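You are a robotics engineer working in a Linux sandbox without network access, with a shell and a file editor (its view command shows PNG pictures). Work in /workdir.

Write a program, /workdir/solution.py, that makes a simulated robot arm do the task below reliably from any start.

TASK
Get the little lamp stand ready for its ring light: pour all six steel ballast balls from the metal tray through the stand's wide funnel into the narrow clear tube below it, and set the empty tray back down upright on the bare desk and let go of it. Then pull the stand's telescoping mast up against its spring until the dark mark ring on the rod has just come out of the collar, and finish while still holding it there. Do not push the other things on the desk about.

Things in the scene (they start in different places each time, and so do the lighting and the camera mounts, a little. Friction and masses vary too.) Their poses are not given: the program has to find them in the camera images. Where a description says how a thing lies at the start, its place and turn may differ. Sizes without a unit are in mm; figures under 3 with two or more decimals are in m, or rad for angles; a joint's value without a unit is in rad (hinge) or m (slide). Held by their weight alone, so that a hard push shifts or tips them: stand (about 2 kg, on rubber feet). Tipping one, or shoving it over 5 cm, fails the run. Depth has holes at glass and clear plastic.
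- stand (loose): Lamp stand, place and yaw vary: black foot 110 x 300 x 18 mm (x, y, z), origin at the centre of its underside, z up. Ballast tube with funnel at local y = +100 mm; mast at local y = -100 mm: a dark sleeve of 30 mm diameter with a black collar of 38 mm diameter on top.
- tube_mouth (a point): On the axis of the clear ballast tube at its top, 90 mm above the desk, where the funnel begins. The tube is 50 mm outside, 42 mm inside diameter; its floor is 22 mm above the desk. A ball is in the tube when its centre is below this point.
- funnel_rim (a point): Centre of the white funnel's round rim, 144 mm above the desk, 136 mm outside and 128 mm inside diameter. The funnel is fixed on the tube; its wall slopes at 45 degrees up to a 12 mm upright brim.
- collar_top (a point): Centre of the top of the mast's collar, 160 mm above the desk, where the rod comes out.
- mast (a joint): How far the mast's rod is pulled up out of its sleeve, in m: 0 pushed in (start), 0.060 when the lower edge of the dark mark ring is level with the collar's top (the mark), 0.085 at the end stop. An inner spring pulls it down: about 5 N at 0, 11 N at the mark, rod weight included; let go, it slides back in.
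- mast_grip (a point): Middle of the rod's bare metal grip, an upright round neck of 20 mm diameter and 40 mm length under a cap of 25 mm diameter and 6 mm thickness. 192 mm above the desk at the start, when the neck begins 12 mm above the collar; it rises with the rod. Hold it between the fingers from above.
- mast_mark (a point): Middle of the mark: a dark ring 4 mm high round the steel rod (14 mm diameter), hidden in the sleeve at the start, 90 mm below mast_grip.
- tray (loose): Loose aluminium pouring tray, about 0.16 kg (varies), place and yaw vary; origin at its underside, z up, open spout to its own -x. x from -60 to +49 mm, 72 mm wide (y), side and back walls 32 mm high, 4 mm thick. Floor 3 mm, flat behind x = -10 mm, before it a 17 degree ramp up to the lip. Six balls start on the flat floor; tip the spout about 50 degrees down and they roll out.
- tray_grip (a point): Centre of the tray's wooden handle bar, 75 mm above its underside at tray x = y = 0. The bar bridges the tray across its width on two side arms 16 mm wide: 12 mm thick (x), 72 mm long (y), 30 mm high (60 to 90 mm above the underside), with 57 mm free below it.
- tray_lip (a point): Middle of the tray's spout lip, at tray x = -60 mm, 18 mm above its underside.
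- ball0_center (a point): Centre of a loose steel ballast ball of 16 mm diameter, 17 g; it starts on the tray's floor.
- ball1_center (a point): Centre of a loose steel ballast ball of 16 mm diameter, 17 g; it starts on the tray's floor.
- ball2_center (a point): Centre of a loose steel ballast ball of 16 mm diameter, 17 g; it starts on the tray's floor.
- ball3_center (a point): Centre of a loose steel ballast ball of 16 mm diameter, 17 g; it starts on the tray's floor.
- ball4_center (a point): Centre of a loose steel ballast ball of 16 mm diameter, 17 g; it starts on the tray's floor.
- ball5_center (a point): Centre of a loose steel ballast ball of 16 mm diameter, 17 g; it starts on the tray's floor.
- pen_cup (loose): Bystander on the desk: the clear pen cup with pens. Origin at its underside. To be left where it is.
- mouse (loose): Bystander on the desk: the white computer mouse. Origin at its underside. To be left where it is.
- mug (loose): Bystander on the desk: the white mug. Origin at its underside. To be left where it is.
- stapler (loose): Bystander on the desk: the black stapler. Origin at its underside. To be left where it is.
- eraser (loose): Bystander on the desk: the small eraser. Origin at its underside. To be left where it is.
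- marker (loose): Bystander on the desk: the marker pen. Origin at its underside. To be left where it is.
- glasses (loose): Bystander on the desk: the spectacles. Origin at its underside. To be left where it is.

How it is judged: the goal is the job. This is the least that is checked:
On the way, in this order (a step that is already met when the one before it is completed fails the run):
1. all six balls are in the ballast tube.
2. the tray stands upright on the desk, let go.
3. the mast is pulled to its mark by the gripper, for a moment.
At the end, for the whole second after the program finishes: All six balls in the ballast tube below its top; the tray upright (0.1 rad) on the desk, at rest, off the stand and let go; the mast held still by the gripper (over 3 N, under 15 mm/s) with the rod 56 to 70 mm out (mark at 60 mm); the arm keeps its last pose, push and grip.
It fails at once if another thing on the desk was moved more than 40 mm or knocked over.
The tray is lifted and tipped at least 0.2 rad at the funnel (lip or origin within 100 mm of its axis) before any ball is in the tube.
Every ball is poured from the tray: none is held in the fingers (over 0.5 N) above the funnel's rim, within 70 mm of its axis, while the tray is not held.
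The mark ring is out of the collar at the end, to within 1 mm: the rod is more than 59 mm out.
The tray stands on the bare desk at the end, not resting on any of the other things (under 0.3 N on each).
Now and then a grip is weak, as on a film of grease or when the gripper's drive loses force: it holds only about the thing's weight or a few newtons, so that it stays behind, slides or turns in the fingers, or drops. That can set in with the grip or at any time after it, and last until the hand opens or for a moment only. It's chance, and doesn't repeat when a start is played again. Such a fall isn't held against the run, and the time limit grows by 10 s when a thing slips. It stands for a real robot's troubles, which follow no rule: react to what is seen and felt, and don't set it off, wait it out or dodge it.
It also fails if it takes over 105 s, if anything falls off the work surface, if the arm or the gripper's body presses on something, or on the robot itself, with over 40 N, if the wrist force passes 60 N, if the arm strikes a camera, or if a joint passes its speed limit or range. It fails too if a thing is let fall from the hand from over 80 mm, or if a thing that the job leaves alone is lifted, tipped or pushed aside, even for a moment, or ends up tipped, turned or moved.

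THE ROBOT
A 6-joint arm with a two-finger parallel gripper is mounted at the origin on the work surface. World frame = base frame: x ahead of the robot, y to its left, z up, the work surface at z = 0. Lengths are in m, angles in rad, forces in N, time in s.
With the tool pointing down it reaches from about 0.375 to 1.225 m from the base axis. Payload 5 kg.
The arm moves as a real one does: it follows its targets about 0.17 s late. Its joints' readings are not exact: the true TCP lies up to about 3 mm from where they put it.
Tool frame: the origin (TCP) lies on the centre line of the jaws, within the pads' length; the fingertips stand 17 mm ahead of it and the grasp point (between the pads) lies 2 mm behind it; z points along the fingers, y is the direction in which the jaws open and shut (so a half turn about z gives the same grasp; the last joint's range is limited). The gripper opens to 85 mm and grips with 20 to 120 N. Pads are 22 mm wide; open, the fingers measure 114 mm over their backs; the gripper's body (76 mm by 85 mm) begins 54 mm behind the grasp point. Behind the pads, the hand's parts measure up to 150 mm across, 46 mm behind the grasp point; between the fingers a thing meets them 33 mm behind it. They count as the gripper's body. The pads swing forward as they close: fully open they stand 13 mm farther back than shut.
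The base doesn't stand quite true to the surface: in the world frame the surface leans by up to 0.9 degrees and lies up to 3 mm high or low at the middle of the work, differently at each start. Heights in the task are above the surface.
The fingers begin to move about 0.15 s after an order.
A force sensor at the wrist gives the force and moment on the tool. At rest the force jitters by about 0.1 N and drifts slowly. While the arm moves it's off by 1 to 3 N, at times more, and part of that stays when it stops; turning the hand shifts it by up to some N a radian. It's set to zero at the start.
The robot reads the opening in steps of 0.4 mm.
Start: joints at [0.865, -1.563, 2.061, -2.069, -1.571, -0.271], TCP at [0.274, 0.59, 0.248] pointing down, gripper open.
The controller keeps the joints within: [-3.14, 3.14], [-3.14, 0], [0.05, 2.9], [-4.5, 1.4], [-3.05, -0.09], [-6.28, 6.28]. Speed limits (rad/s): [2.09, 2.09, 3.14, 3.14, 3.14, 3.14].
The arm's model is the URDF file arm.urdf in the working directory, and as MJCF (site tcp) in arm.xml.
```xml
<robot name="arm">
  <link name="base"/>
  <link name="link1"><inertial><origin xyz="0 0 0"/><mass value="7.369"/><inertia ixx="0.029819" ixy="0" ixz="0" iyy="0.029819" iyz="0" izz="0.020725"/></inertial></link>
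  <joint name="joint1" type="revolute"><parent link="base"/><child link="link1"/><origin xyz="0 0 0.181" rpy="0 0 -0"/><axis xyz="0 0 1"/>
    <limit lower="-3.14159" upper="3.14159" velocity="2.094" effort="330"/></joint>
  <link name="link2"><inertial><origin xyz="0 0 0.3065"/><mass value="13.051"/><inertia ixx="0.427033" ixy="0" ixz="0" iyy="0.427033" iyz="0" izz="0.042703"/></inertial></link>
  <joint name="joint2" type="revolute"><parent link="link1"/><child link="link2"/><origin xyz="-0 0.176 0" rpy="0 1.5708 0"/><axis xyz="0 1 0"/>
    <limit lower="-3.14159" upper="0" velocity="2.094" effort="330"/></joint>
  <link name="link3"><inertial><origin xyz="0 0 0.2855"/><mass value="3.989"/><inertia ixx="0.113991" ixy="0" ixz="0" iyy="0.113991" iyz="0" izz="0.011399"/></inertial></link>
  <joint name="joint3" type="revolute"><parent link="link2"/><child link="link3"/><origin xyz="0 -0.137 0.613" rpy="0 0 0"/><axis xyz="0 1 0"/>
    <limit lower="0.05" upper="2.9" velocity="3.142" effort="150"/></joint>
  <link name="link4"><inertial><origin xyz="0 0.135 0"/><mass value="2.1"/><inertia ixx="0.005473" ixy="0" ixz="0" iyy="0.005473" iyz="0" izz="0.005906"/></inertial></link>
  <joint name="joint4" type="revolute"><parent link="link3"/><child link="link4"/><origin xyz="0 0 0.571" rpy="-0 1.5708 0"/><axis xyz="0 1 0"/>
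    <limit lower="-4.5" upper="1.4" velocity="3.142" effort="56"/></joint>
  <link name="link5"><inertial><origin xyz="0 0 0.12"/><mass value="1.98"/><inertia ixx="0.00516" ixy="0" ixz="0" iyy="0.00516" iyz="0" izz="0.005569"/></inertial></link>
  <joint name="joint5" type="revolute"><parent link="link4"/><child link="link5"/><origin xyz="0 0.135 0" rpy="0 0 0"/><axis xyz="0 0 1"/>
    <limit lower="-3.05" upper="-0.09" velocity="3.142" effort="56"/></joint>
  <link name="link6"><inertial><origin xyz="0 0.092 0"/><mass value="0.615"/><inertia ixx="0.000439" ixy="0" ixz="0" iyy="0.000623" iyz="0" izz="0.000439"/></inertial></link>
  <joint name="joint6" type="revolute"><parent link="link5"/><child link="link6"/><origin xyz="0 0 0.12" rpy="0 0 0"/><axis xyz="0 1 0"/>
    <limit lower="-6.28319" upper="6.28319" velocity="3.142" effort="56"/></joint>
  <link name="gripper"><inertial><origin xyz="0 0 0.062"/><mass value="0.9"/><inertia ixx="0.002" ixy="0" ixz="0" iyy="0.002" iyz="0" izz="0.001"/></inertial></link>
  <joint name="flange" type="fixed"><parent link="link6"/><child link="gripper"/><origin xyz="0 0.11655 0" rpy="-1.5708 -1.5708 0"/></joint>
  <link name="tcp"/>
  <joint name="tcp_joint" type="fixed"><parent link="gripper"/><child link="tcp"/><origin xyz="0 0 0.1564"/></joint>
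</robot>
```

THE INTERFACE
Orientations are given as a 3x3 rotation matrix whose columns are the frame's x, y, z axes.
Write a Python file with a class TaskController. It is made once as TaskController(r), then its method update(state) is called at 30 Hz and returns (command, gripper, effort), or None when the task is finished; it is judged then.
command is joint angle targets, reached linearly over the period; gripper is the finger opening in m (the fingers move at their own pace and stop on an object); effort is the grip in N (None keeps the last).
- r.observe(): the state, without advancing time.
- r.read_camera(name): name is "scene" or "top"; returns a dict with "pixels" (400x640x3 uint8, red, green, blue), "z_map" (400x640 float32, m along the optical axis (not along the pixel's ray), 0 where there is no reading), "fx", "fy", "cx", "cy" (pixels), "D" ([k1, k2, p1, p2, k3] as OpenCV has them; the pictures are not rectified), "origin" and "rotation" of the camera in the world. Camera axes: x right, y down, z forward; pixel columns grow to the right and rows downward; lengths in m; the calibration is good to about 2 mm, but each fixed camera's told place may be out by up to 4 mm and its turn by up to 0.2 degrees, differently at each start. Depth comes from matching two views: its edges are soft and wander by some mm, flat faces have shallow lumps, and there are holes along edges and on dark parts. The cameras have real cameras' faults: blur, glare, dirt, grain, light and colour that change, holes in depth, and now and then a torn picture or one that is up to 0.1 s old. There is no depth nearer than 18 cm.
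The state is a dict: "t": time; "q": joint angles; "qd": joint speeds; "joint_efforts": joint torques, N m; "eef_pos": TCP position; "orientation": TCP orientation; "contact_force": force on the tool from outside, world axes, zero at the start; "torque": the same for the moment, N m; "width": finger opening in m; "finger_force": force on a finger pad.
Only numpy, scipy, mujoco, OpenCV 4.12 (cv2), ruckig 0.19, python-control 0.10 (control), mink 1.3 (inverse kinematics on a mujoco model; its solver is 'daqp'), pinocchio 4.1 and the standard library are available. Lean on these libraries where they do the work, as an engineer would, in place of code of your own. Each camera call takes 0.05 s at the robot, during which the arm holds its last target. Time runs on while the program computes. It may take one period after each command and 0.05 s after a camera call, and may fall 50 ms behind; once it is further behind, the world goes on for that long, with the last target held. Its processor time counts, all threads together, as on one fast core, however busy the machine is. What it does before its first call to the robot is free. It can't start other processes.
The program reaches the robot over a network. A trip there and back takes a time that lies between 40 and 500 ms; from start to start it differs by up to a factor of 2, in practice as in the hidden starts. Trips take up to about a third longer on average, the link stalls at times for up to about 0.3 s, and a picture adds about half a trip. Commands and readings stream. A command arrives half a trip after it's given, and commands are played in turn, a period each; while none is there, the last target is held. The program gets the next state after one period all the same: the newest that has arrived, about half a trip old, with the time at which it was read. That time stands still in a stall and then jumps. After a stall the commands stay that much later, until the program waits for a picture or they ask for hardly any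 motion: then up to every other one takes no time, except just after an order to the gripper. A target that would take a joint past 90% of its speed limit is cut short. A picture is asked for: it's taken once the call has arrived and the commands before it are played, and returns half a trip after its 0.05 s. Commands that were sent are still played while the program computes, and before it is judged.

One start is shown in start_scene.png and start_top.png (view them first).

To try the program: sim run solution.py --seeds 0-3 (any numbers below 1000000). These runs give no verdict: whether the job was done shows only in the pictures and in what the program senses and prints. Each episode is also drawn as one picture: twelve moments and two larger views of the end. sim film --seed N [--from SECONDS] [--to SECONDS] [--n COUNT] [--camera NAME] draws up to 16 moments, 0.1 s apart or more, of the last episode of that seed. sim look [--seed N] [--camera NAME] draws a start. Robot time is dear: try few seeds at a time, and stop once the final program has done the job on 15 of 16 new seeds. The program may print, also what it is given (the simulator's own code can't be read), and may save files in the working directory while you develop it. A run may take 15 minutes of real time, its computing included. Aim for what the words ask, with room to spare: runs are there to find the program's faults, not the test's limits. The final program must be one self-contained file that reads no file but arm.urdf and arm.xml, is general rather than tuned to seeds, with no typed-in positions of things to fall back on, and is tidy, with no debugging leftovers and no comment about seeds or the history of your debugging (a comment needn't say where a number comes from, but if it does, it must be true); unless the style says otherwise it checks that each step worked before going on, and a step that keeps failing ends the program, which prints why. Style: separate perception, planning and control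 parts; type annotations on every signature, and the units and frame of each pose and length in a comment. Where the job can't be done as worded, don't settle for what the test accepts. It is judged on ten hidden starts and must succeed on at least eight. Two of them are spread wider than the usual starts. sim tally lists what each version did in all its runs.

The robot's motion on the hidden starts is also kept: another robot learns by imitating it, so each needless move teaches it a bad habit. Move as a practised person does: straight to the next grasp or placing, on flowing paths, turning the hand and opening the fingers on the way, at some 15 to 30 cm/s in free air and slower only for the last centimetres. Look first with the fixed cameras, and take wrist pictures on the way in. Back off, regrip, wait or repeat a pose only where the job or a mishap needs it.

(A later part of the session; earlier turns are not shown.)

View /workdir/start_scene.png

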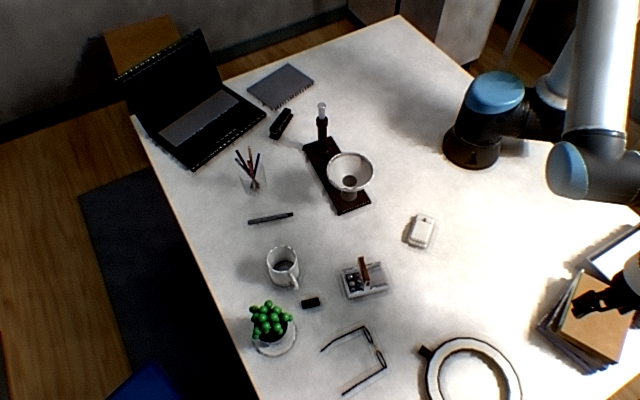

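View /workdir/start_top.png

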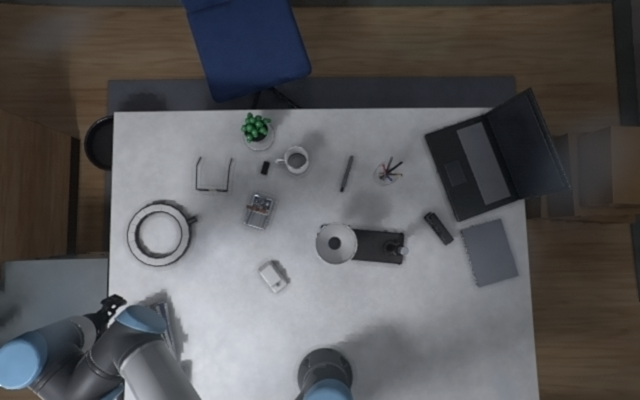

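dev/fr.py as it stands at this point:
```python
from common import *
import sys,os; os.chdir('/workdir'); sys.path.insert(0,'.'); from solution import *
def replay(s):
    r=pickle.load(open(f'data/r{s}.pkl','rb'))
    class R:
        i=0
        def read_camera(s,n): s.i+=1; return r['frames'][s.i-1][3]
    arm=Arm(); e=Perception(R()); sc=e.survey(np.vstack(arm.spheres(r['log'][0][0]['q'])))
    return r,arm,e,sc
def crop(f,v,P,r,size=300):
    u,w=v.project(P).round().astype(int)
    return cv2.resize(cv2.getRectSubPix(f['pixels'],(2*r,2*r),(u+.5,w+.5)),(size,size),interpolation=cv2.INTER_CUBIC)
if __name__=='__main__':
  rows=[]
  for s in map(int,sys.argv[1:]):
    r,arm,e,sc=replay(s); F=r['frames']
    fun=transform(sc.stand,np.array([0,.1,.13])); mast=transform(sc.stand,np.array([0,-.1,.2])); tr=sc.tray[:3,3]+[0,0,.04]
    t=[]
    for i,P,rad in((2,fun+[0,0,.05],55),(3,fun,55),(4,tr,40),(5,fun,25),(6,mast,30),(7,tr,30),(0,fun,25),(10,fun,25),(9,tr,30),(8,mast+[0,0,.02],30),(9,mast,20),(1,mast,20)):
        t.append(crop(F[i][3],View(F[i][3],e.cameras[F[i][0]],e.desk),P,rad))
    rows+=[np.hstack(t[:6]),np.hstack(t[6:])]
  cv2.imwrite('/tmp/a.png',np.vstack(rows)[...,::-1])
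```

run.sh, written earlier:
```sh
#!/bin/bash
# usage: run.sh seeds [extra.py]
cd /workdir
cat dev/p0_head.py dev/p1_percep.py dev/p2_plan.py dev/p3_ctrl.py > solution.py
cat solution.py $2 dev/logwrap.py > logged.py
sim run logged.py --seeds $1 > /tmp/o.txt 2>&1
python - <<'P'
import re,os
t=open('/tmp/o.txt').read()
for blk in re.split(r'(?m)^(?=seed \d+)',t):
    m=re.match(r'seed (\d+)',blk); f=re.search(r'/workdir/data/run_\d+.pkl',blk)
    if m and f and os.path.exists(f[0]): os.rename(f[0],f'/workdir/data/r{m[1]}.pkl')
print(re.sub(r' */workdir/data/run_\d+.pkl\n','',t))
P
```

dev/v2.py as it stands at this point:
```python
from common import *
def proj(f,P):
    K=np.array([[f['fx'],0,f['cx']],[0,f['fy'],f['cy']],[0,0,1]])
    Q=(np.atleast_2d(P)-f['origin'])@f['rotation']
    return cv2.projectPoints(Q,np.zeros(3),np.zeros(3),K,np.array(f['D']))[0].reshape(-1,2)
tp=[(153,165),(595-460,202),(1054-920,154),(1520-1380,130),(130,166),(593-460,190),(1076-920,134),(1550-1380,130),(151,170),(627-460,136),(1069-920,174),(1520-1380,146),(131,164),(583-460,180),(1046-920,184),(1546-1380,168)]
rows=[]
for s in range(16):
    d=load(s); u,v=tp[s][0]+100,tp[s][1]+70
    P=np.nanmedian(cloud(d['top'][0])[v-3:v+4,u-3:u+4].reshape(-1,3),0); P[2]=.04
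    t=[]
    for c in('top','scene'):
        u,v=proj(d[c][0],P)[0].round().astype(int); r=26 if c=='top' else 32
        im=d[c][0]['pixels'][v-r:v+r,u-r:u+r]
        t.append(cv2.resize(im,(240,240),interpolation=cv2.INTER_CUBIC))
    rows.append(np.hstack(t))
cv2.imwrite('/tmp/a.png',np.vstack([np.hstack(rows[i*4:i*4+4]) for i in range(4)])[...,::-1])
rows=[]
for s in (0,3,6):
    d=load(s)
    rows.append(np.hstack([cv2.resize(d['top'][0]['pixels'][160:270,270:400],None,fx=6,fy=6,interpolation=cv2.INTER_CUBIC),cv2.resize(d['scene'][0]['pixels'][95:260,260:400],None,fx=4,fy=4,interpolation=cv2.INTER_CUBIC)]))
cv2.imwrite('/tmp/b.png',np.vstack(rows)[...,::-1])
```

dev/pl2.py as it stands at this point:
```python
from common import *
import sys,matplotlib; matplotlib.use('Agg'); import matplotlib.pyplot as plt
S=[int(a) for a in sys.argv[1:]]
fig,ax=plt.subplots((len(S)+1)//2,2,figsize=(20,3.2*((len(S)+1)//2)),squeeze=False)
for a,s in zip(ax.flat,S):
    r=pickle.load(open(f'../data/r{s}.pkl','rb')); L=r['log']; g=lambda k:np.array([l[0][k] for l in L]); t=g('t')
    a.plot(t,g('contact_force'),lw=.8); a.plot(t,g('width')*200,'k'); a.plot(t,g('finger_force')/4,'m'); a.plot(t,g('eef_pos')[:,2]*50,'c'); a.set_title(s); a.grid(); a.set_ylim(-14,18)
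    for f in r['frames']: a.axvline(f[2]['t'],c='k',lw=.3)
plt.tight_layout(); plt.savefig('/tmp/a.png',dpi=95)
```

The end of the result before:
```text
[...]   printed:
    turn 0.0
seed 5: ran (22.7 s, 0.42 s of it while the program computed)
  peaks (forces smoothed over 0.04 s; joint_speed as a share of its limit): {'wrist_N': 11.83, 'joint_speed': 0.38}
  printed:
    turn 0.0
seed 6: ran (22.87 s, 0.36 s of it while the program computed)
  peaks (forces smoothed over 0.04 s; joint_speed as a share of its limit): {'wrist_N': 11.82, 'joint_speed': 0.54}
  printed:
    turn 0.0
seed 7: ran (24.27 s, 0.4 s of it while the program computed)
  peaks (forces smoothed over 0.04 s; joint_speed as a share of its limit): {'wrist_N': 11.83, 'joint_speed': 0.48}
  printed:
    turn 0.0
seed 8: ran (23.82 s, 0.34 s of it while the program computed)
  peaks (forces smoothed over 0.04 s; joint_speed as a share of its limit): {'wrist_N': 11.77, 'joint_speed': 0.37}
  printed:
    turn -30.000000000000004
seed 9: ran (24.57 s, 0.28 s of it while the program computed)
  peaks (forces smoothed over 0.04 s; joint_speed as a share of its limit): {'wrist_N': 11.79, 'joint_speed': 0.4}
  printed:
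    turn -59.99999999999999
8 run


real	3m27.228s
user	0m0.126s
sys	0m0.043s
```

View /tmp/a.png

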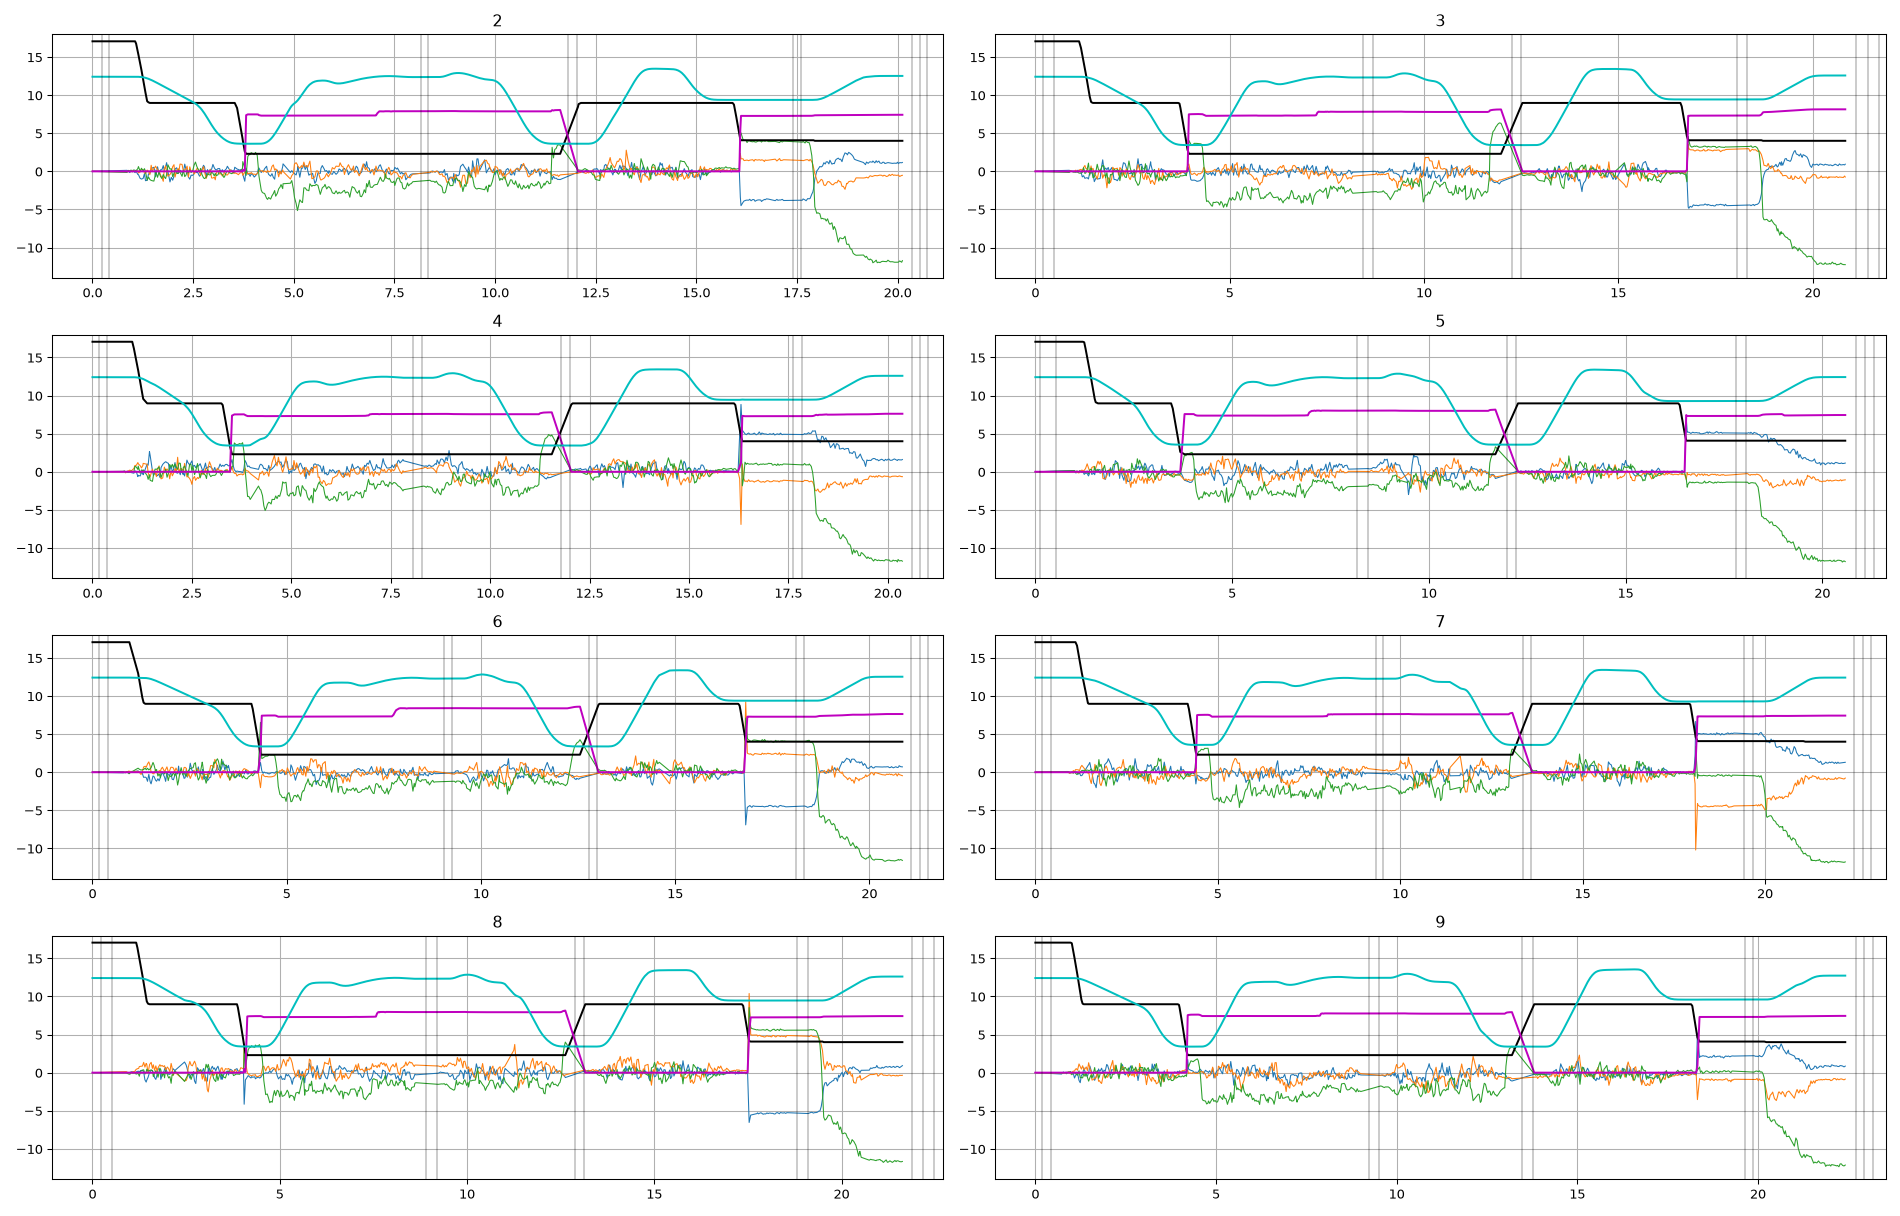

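```bash
cd /workdir/dev; cat > v7.py <<'E'
from fr import *
import matplotlib; matplotlib.use('Agg'); import matplotlib.pyplot as plt
fig,ax=plt.subplots(3,1,figsize=(14,13)); rows=[]
for s in range(10):
    r,arm,e,sc=replay(s); F=r['frames']; L=r['log']
    n=F[6][1]; z=np.array([l[0]['eef_pos'] for l in L[n-5:]]); f=np.array([l[0]['contact_force'] for l in L[n-5:]])
    f0=np.mean([l[0]['contact_force'] for l in L[n-48:n-42]],0); f=f-f0
    R=L[n][0]['orientation']
    ax[0].plot((z[:,2]-z[0,2])*1e3,f[:,2]); ax[1].plot((z[:,2]-z[0,2])*1e3,f@R[:,1]);ax[2].plot((z[:,2]-z[0,2])*1e3,f@R[:,0])
    V=[View(F[i][3],e.cameras[F[i][0]],e.desk) for i in range(len(F))]
    q=lambda p:np.r_[transform(np.linalg.inv(sc.stand)@p,np.array([0,-.1,0]))[:2]*1e3-[0,-100]].round(1)
    mast=transform(sc.stand,np.array([0,-.1,.2]))
    print(s,f0.round(2),f[-10:].mean(0).round(2),'rise',((z[-1]-z[0])*1e3).round(1),[q(fit_stand(V[i],sc.stand)[0]) for i in(1,6,9)])
    rows.append(np.vstack([crop(F[i][3],V[i],mast+[0,0,dz],22,190) for i,dz in((1,-.02),(6,-.02),(9,-.02),(6,0),(9,.064))]))
cv2.imwrite('/tmp/b.png',np.hstack(rows)[...,::-1])
for a in ax:a.grid()
plt.tight_layout();plt.savefig('/tmp/a.png',dpi=80)
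E
python v7.py
```

View /tmp/a.png

View /tmp/b.png

```text
0 [-0.44  0.01  0.11] [  1.31  -0.91 -11.96] rise [-0.5 -0.1 62.9] [array([0.2, 0. ]), array([-2.3, -0.6]), array([-3. , -0.6])]
1 [-0.1  0.1  0.1] [  1.21  -1.22 -11.55] rise [-0.1  0.4 62.6] [array([-0.3,  0.2]), array([-3.1,  1.7]), array([-4.2,  1.8])]
2 [0.07 0.16 0.46] [  1.02  -0.68 -12.34] rise [-0.8 -0.5 63. ] [array([-0.2,  0. ]), array([-0.4, -0.2]), array([-1.6,  0.1])]
3 [ 0.02 -0.18 -0.3 ] [  0.85  -0.57 -11.88] rise [-1.6 -0.1 62.9] [array([-0.1, -0. ]), array([-0.2, -0. ]), array([-0.3,  0.2])]
4 [0.08 0.02 0.33] [  1.49  -0.63 -12.01] rise [-0.4  0.6 62.7] [array([ 0.5, -0.1]), array([-3.5,  0.6]), array([-4.9,  1.2])]
5 [-0.07 -0.29  0.02] [  1.19  -0.83 -11.72] rise [-0.8 -0.4 62.8] [array([ 0.2, -0.1]), array([-0.4, -0.4]), array([-1.4,  0.1])]
6 [-0.22 -0.14 -0.06] [  0.91  -0.19 -11.51] rise [ 0.2  0.1 63. ] [array([0.4, 0.1]), array([ 1.6, -0.7]), array([ 1. , -0.4])]
7 [-0.   -0.02 -0.14] [  1.22  -0.77 -11.6 ] rise [-1.4  0.1 62.5] [array([-0.2, -0. ]), array([-1. ,  0.2]), array([-2.7,  1.4])]
8 [-0.03  0.3   0.09] [  0.8   -0.68 -11.74] rise [-0.1  0.4 63. ] [array([ 0.2, -0.1]), array([ 0.6, -0.6]), array([ 0.5, -0.2])]
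9 [-0.24 -0.25  0.14] [  1.1   -0.61 -12.29] rise [-0.   0.9 62.9] [array([-0.1,  0.1]), array([-1. ,  0.8]), array([-1.5,  1.4])]
```

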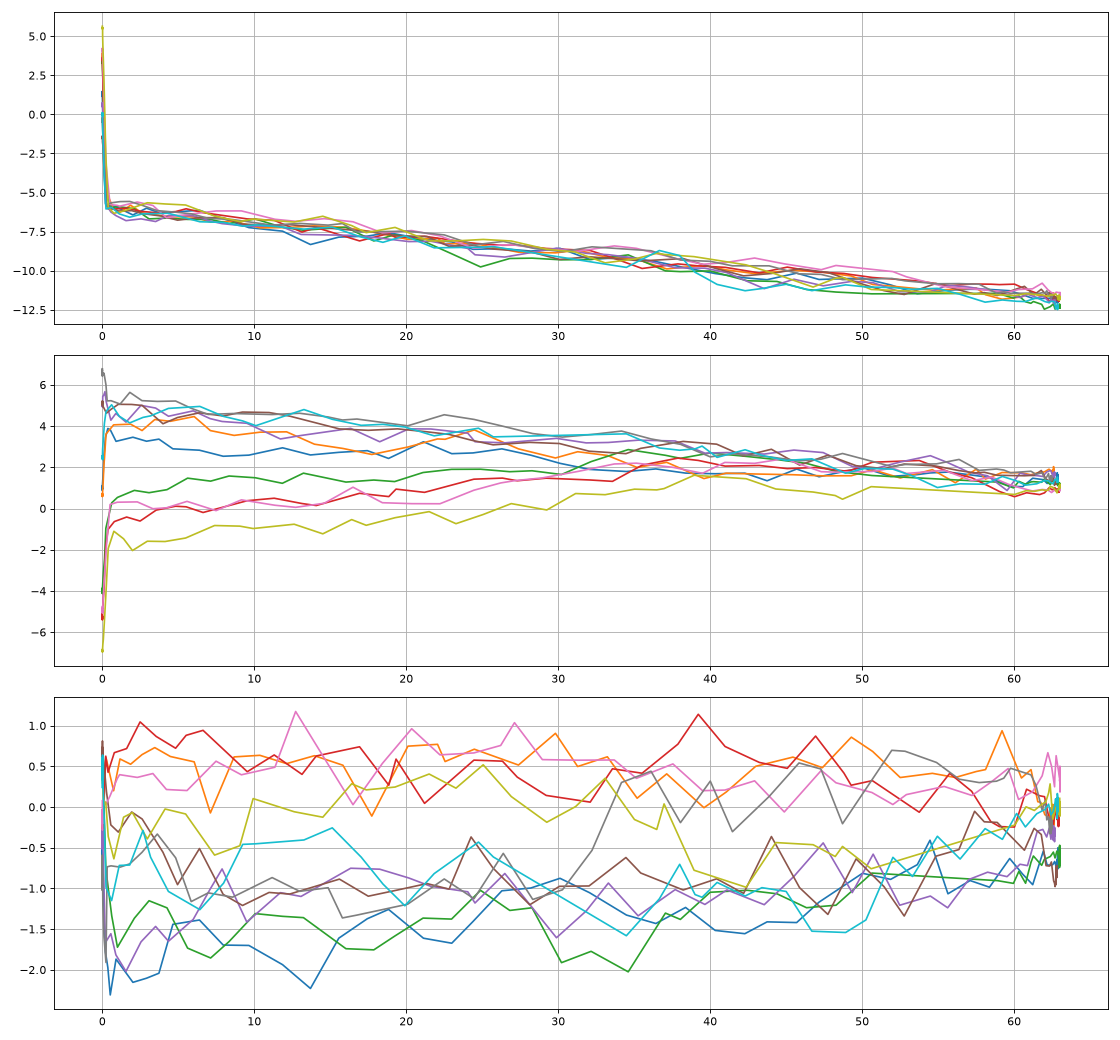

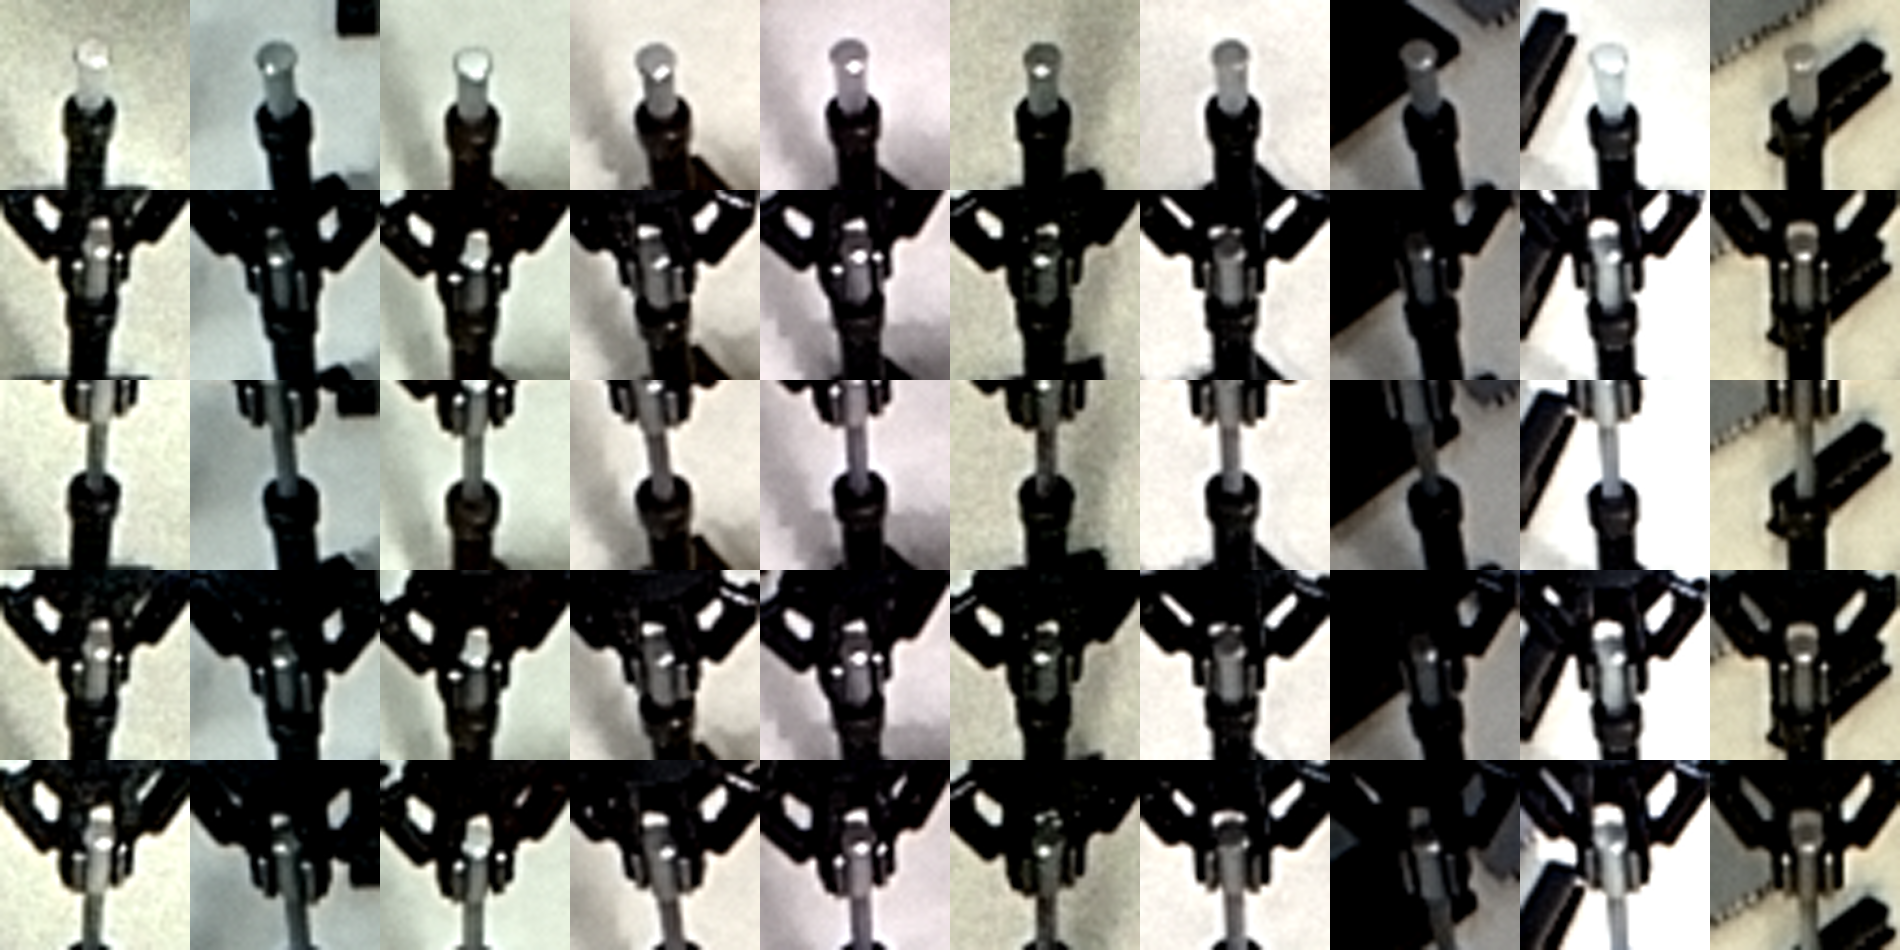

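```bash
cd /workdir/dev; cat > inj.py <<'E'


import pickle as _pk
def _seed(r):
    o=r.frames[0][3]['origin']
    return min(range(16),key=lambda s:np.abs(_pk.load(open(f'/workdir/data/s{s}.pkl','rb'))['top'][0]['origin']-o).sum())
_Plain = TaskController
class TaskController(_Plain):
    k=None; sd=None
    def update(self, state):
        out=super().update(state)
        if out is None: return None
        if self.sd is None: self.sd=_seed(self._r)
        q,w,e=out
        if self.k is None and state['finger_force']>10: self.k=0
        if self.k is not None:
            self.k+=1
            at={10:22,11:62,12:72,13:175}[self.sd]
            if self.k>at: w=0.016
            if self.k>at+45:
                self.eyes.look('top','scene'); return None
        return q,w,e
E
cp -r ../data ../data0; ./run.sh 10-13 dev/inj.py
```

```text
seed 10: ran (8.52 s, 0.56 s of it while the program computed)
  peaks (forces smoothed over 0.04 s; joint_speed as a share of its limit): {'wrist_N': 4.62, 'joint_speed': 0.24}
  printed:
    turn 0.0
seed 11: ran (9.42 s, 0.57 s of it while the program computed)
  peaks (forces smoothed over 0.04 s; joint_speed as a share of its limit): {'wrist_N': 8.21, 'joint_speed': 0.29}
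  printed:
    turn 0.0
seed 12: ran (9.4 s, 0.33 s of it while the program computed)
  peaks (forces smoothed over 0.04 s; joint_speed as a share of its limit): {'wrist_N': 5.12, 'joint_speed': 0.34}
  printed:
    turn 30.000000000000004
seed 13: ran (13.65 s, 0.46 s of it while the program computed)
  peaks (forces smoothed over 0.04 s; joint_speed as a share of its limit): {'wrist_N': 4.06, 'joint_speed': 0.49}
  printed:
    turn 0.0
seed 10 drawn, picture: /workdir/pics/film_30_10.png
seed 11 drawn, picture: /workdir/pics/film_30_11.png
seed 12 drawn, picture: /workdir/pics/film_30_12.png
seed 13 drawn, picture: /workdir/pics/film_30_13.png
4 run
```

```bash
cd /workdir/dev; python - <<'E'
import cv2,numpy as np
ims=[cv2.imread(f'../pics/film_30_{s}.png')[675:] for s in range(10,14)]
ims=[cv2.resize(np.hstack([i[120:370,130:430],i[130:400,780:1080][:250]]),None,fx=1.6,fy=1.6,interpolation=cv2.INTER_CUBIC) for i in ims]
cv2.imwrite('/tmp/a.png',np.vstack([np.hstack(ims[:2]),np.hstack(ims[2:])]))
E
for s in 10 11 12 13; do cp ../data/r$s.pkl ../data0/r$s.pkl; done
```

View /tmp/a.png

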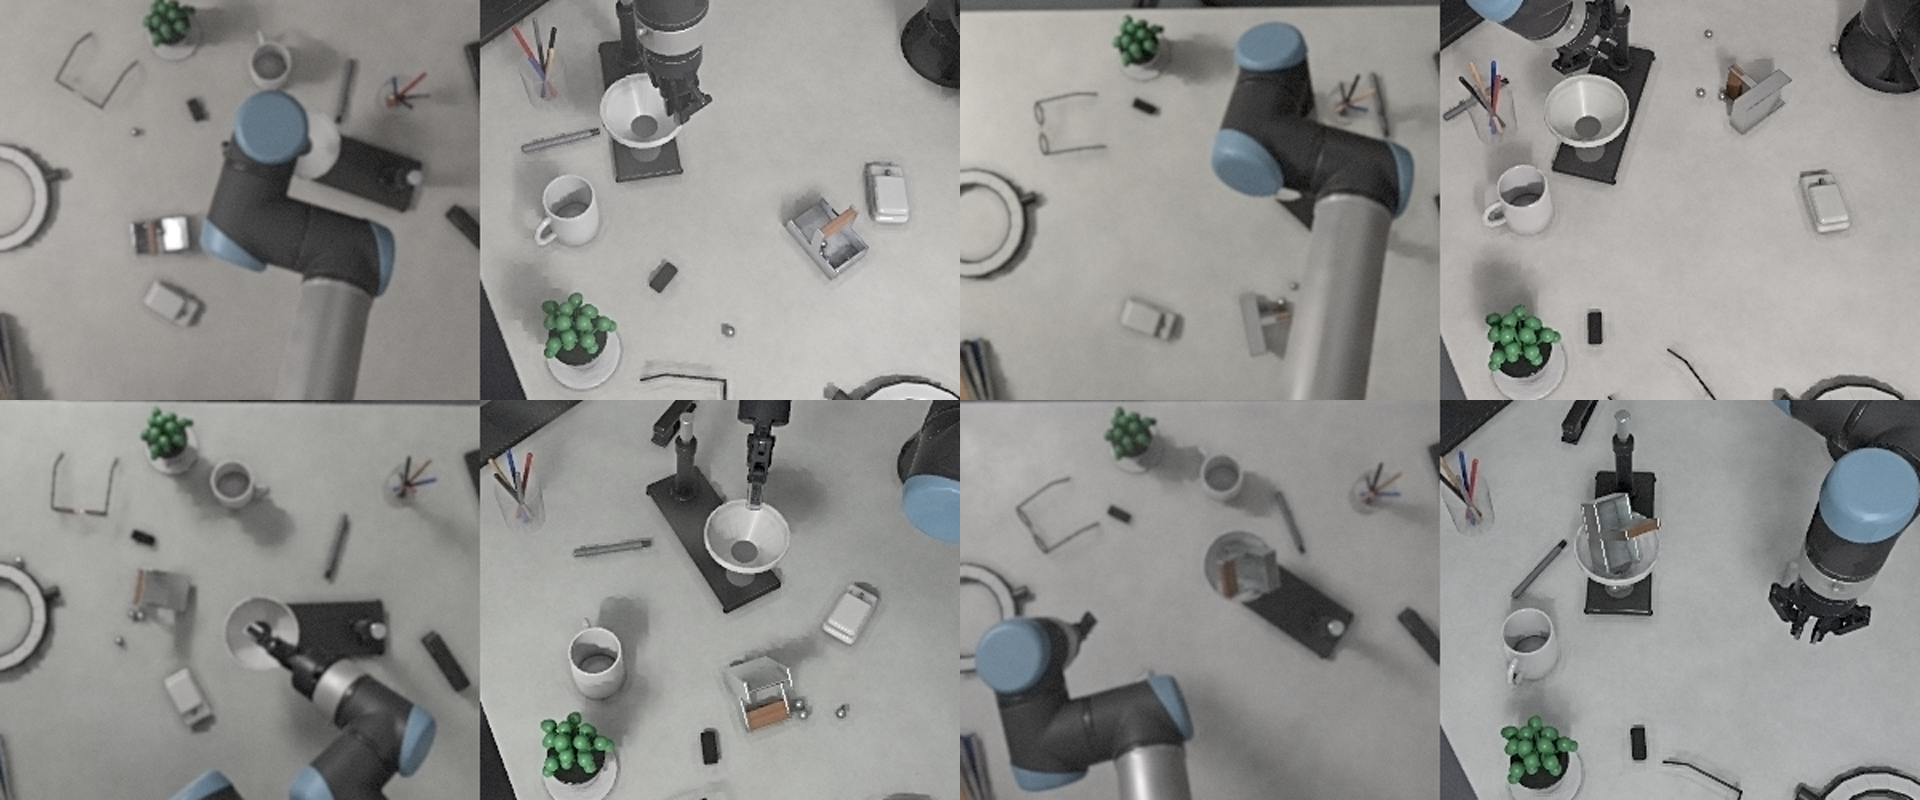

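```bash
cd /workdir/dev; cat > v8.py <<'E'
from fr import *
import matplotlib; matplotlib.use('Agg'); import matplotlib.pyplot as plt
def strip(view,stand,hs,side):
    axis=transform(stand,np.array([0,MAST_Y,0.])); to=view.pose[:3,3]-axis; ac=np.cross([0,0,1],to); ac/=np.linalg.norm(ac)
    P=axis+hs[:,None,None]*np.array([0,0,1.])+side[None,:,None]*ac
    return view.sample(cv2.GaussianBlur(view.grey,(0,0),.5),P).astype('f4')
fig,ax=plt.subplots(3,10,figsize=(20,12))
for s in range(10):
    r,arm,e,sc=replay(s); F=r['frames']; L=r['log']
    V=[View(F[i][3],e.cameras[F[i][0]],e.desk) for i in range(len(F))]
    rise=F[9][2]['eef_pos'][2]-F[6][2]['eef_pos'][2]
    st=.0005; o=[]
    for lo,hi in((.19,.228),(.18,.236),(.195,.22)):
      A=strip(V[6],sc.stand,np.arange(lo,hi,st),np.arange(-.012,.0121,st))
      for j in(8,9):
        B=strip(V[j],sc.stand,np.arange(lo-.015,hi+.008,st)+rise,np.arange(-.016,.0161,st))
        m=cv2.matchTemplate(B,A,cv2.TM_CCOEFF_NORMED); i=np.unravel_index(m.argmax(),m.shape)
        o.append((round(float(i[0]*st-.015)*1e3,1),round(float(m.max()),2)))
    print(s,round(rise*1e3,1),o)
    ex=[-25,25,150,260]
    for k,(j,dz) in enumerate(((6,0),(9,rise),(9,0))):
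        ax[k,s].imshow(strip(V[j],sc.stand,np.arange(.15,.26,st)+dz-(.03 if k==2 else 0),np.arange(-.025,.025,st)),origin='lower',extent=ex if k<2 else [-25,25,120,230],cmap='gray',vmax=.9)
plt.tight_layout();plt.savefig('/tmp/a.png',dpi=90)
E
python v8.py
```

View /tmp/a.png

```text
0 62.9 [(0.5, 0.97), (0.5, 0.97), (0.5, 0.96), (0.5, 0.96), (0.5, 0.99), (0.5, 0.99)]
1 62.6 [(0.5, 0.89), (0.5, 0.89), (1.0, 0.89), (1.0, 0.89), (2.0, 0.98), (2.0, 0.98)]
2 63.0 [(1.0, 0.98), (1.0, 0.98), (1.0, 0.97), (1.0, 0.97), (1.0, 0.99), (1.0, 0.99)]
3 62.9 [(-0.5, 0.97), (-0.5, 0.97), (0.0, 0.96), (0.0, 0.96), (0.0, 0.98), (0.0, 0.98)]
4 62.7 [(1.5, 0.97), (1.5, 0.97), (1.0, 0.96), (1.0, 0.96), (2.0, 0.98), (1.5, 0.98)]
5 62.8 [(-0.5, 0.97), (-0.5, 0.97), (-0.5, 0.86), (-0.5, 0.86), (-0.5, 0.98), (-0.5, 0.99)]
6 63.0 [(0.0, 0.96), (-0.5, 0.96), (-0.5, 0.89), (-0.5, 0.89), (1.5, 0.96), (1.0, 0.96)]
7 62.5 [(-1.5, 0.94), (-1.5, 0.94), (-1.5, 0.85), (-1.5, 0.85), (-1.0, 0.96), (-1.0, 0.96)]
8 63.0 [(-0.5, 0.97), (-0.5, 0.97), (-0.5, 0.98), (-0.5, 0.98), (-0.5, 0.97), (-0.5, 0.97)]
9 62.9 [(0.5, 0.95), (0.5, 0.95), (0.0, 0.95), (0.0, 0.95), (0.0, 0.98), (0.5, 0.98)]
```

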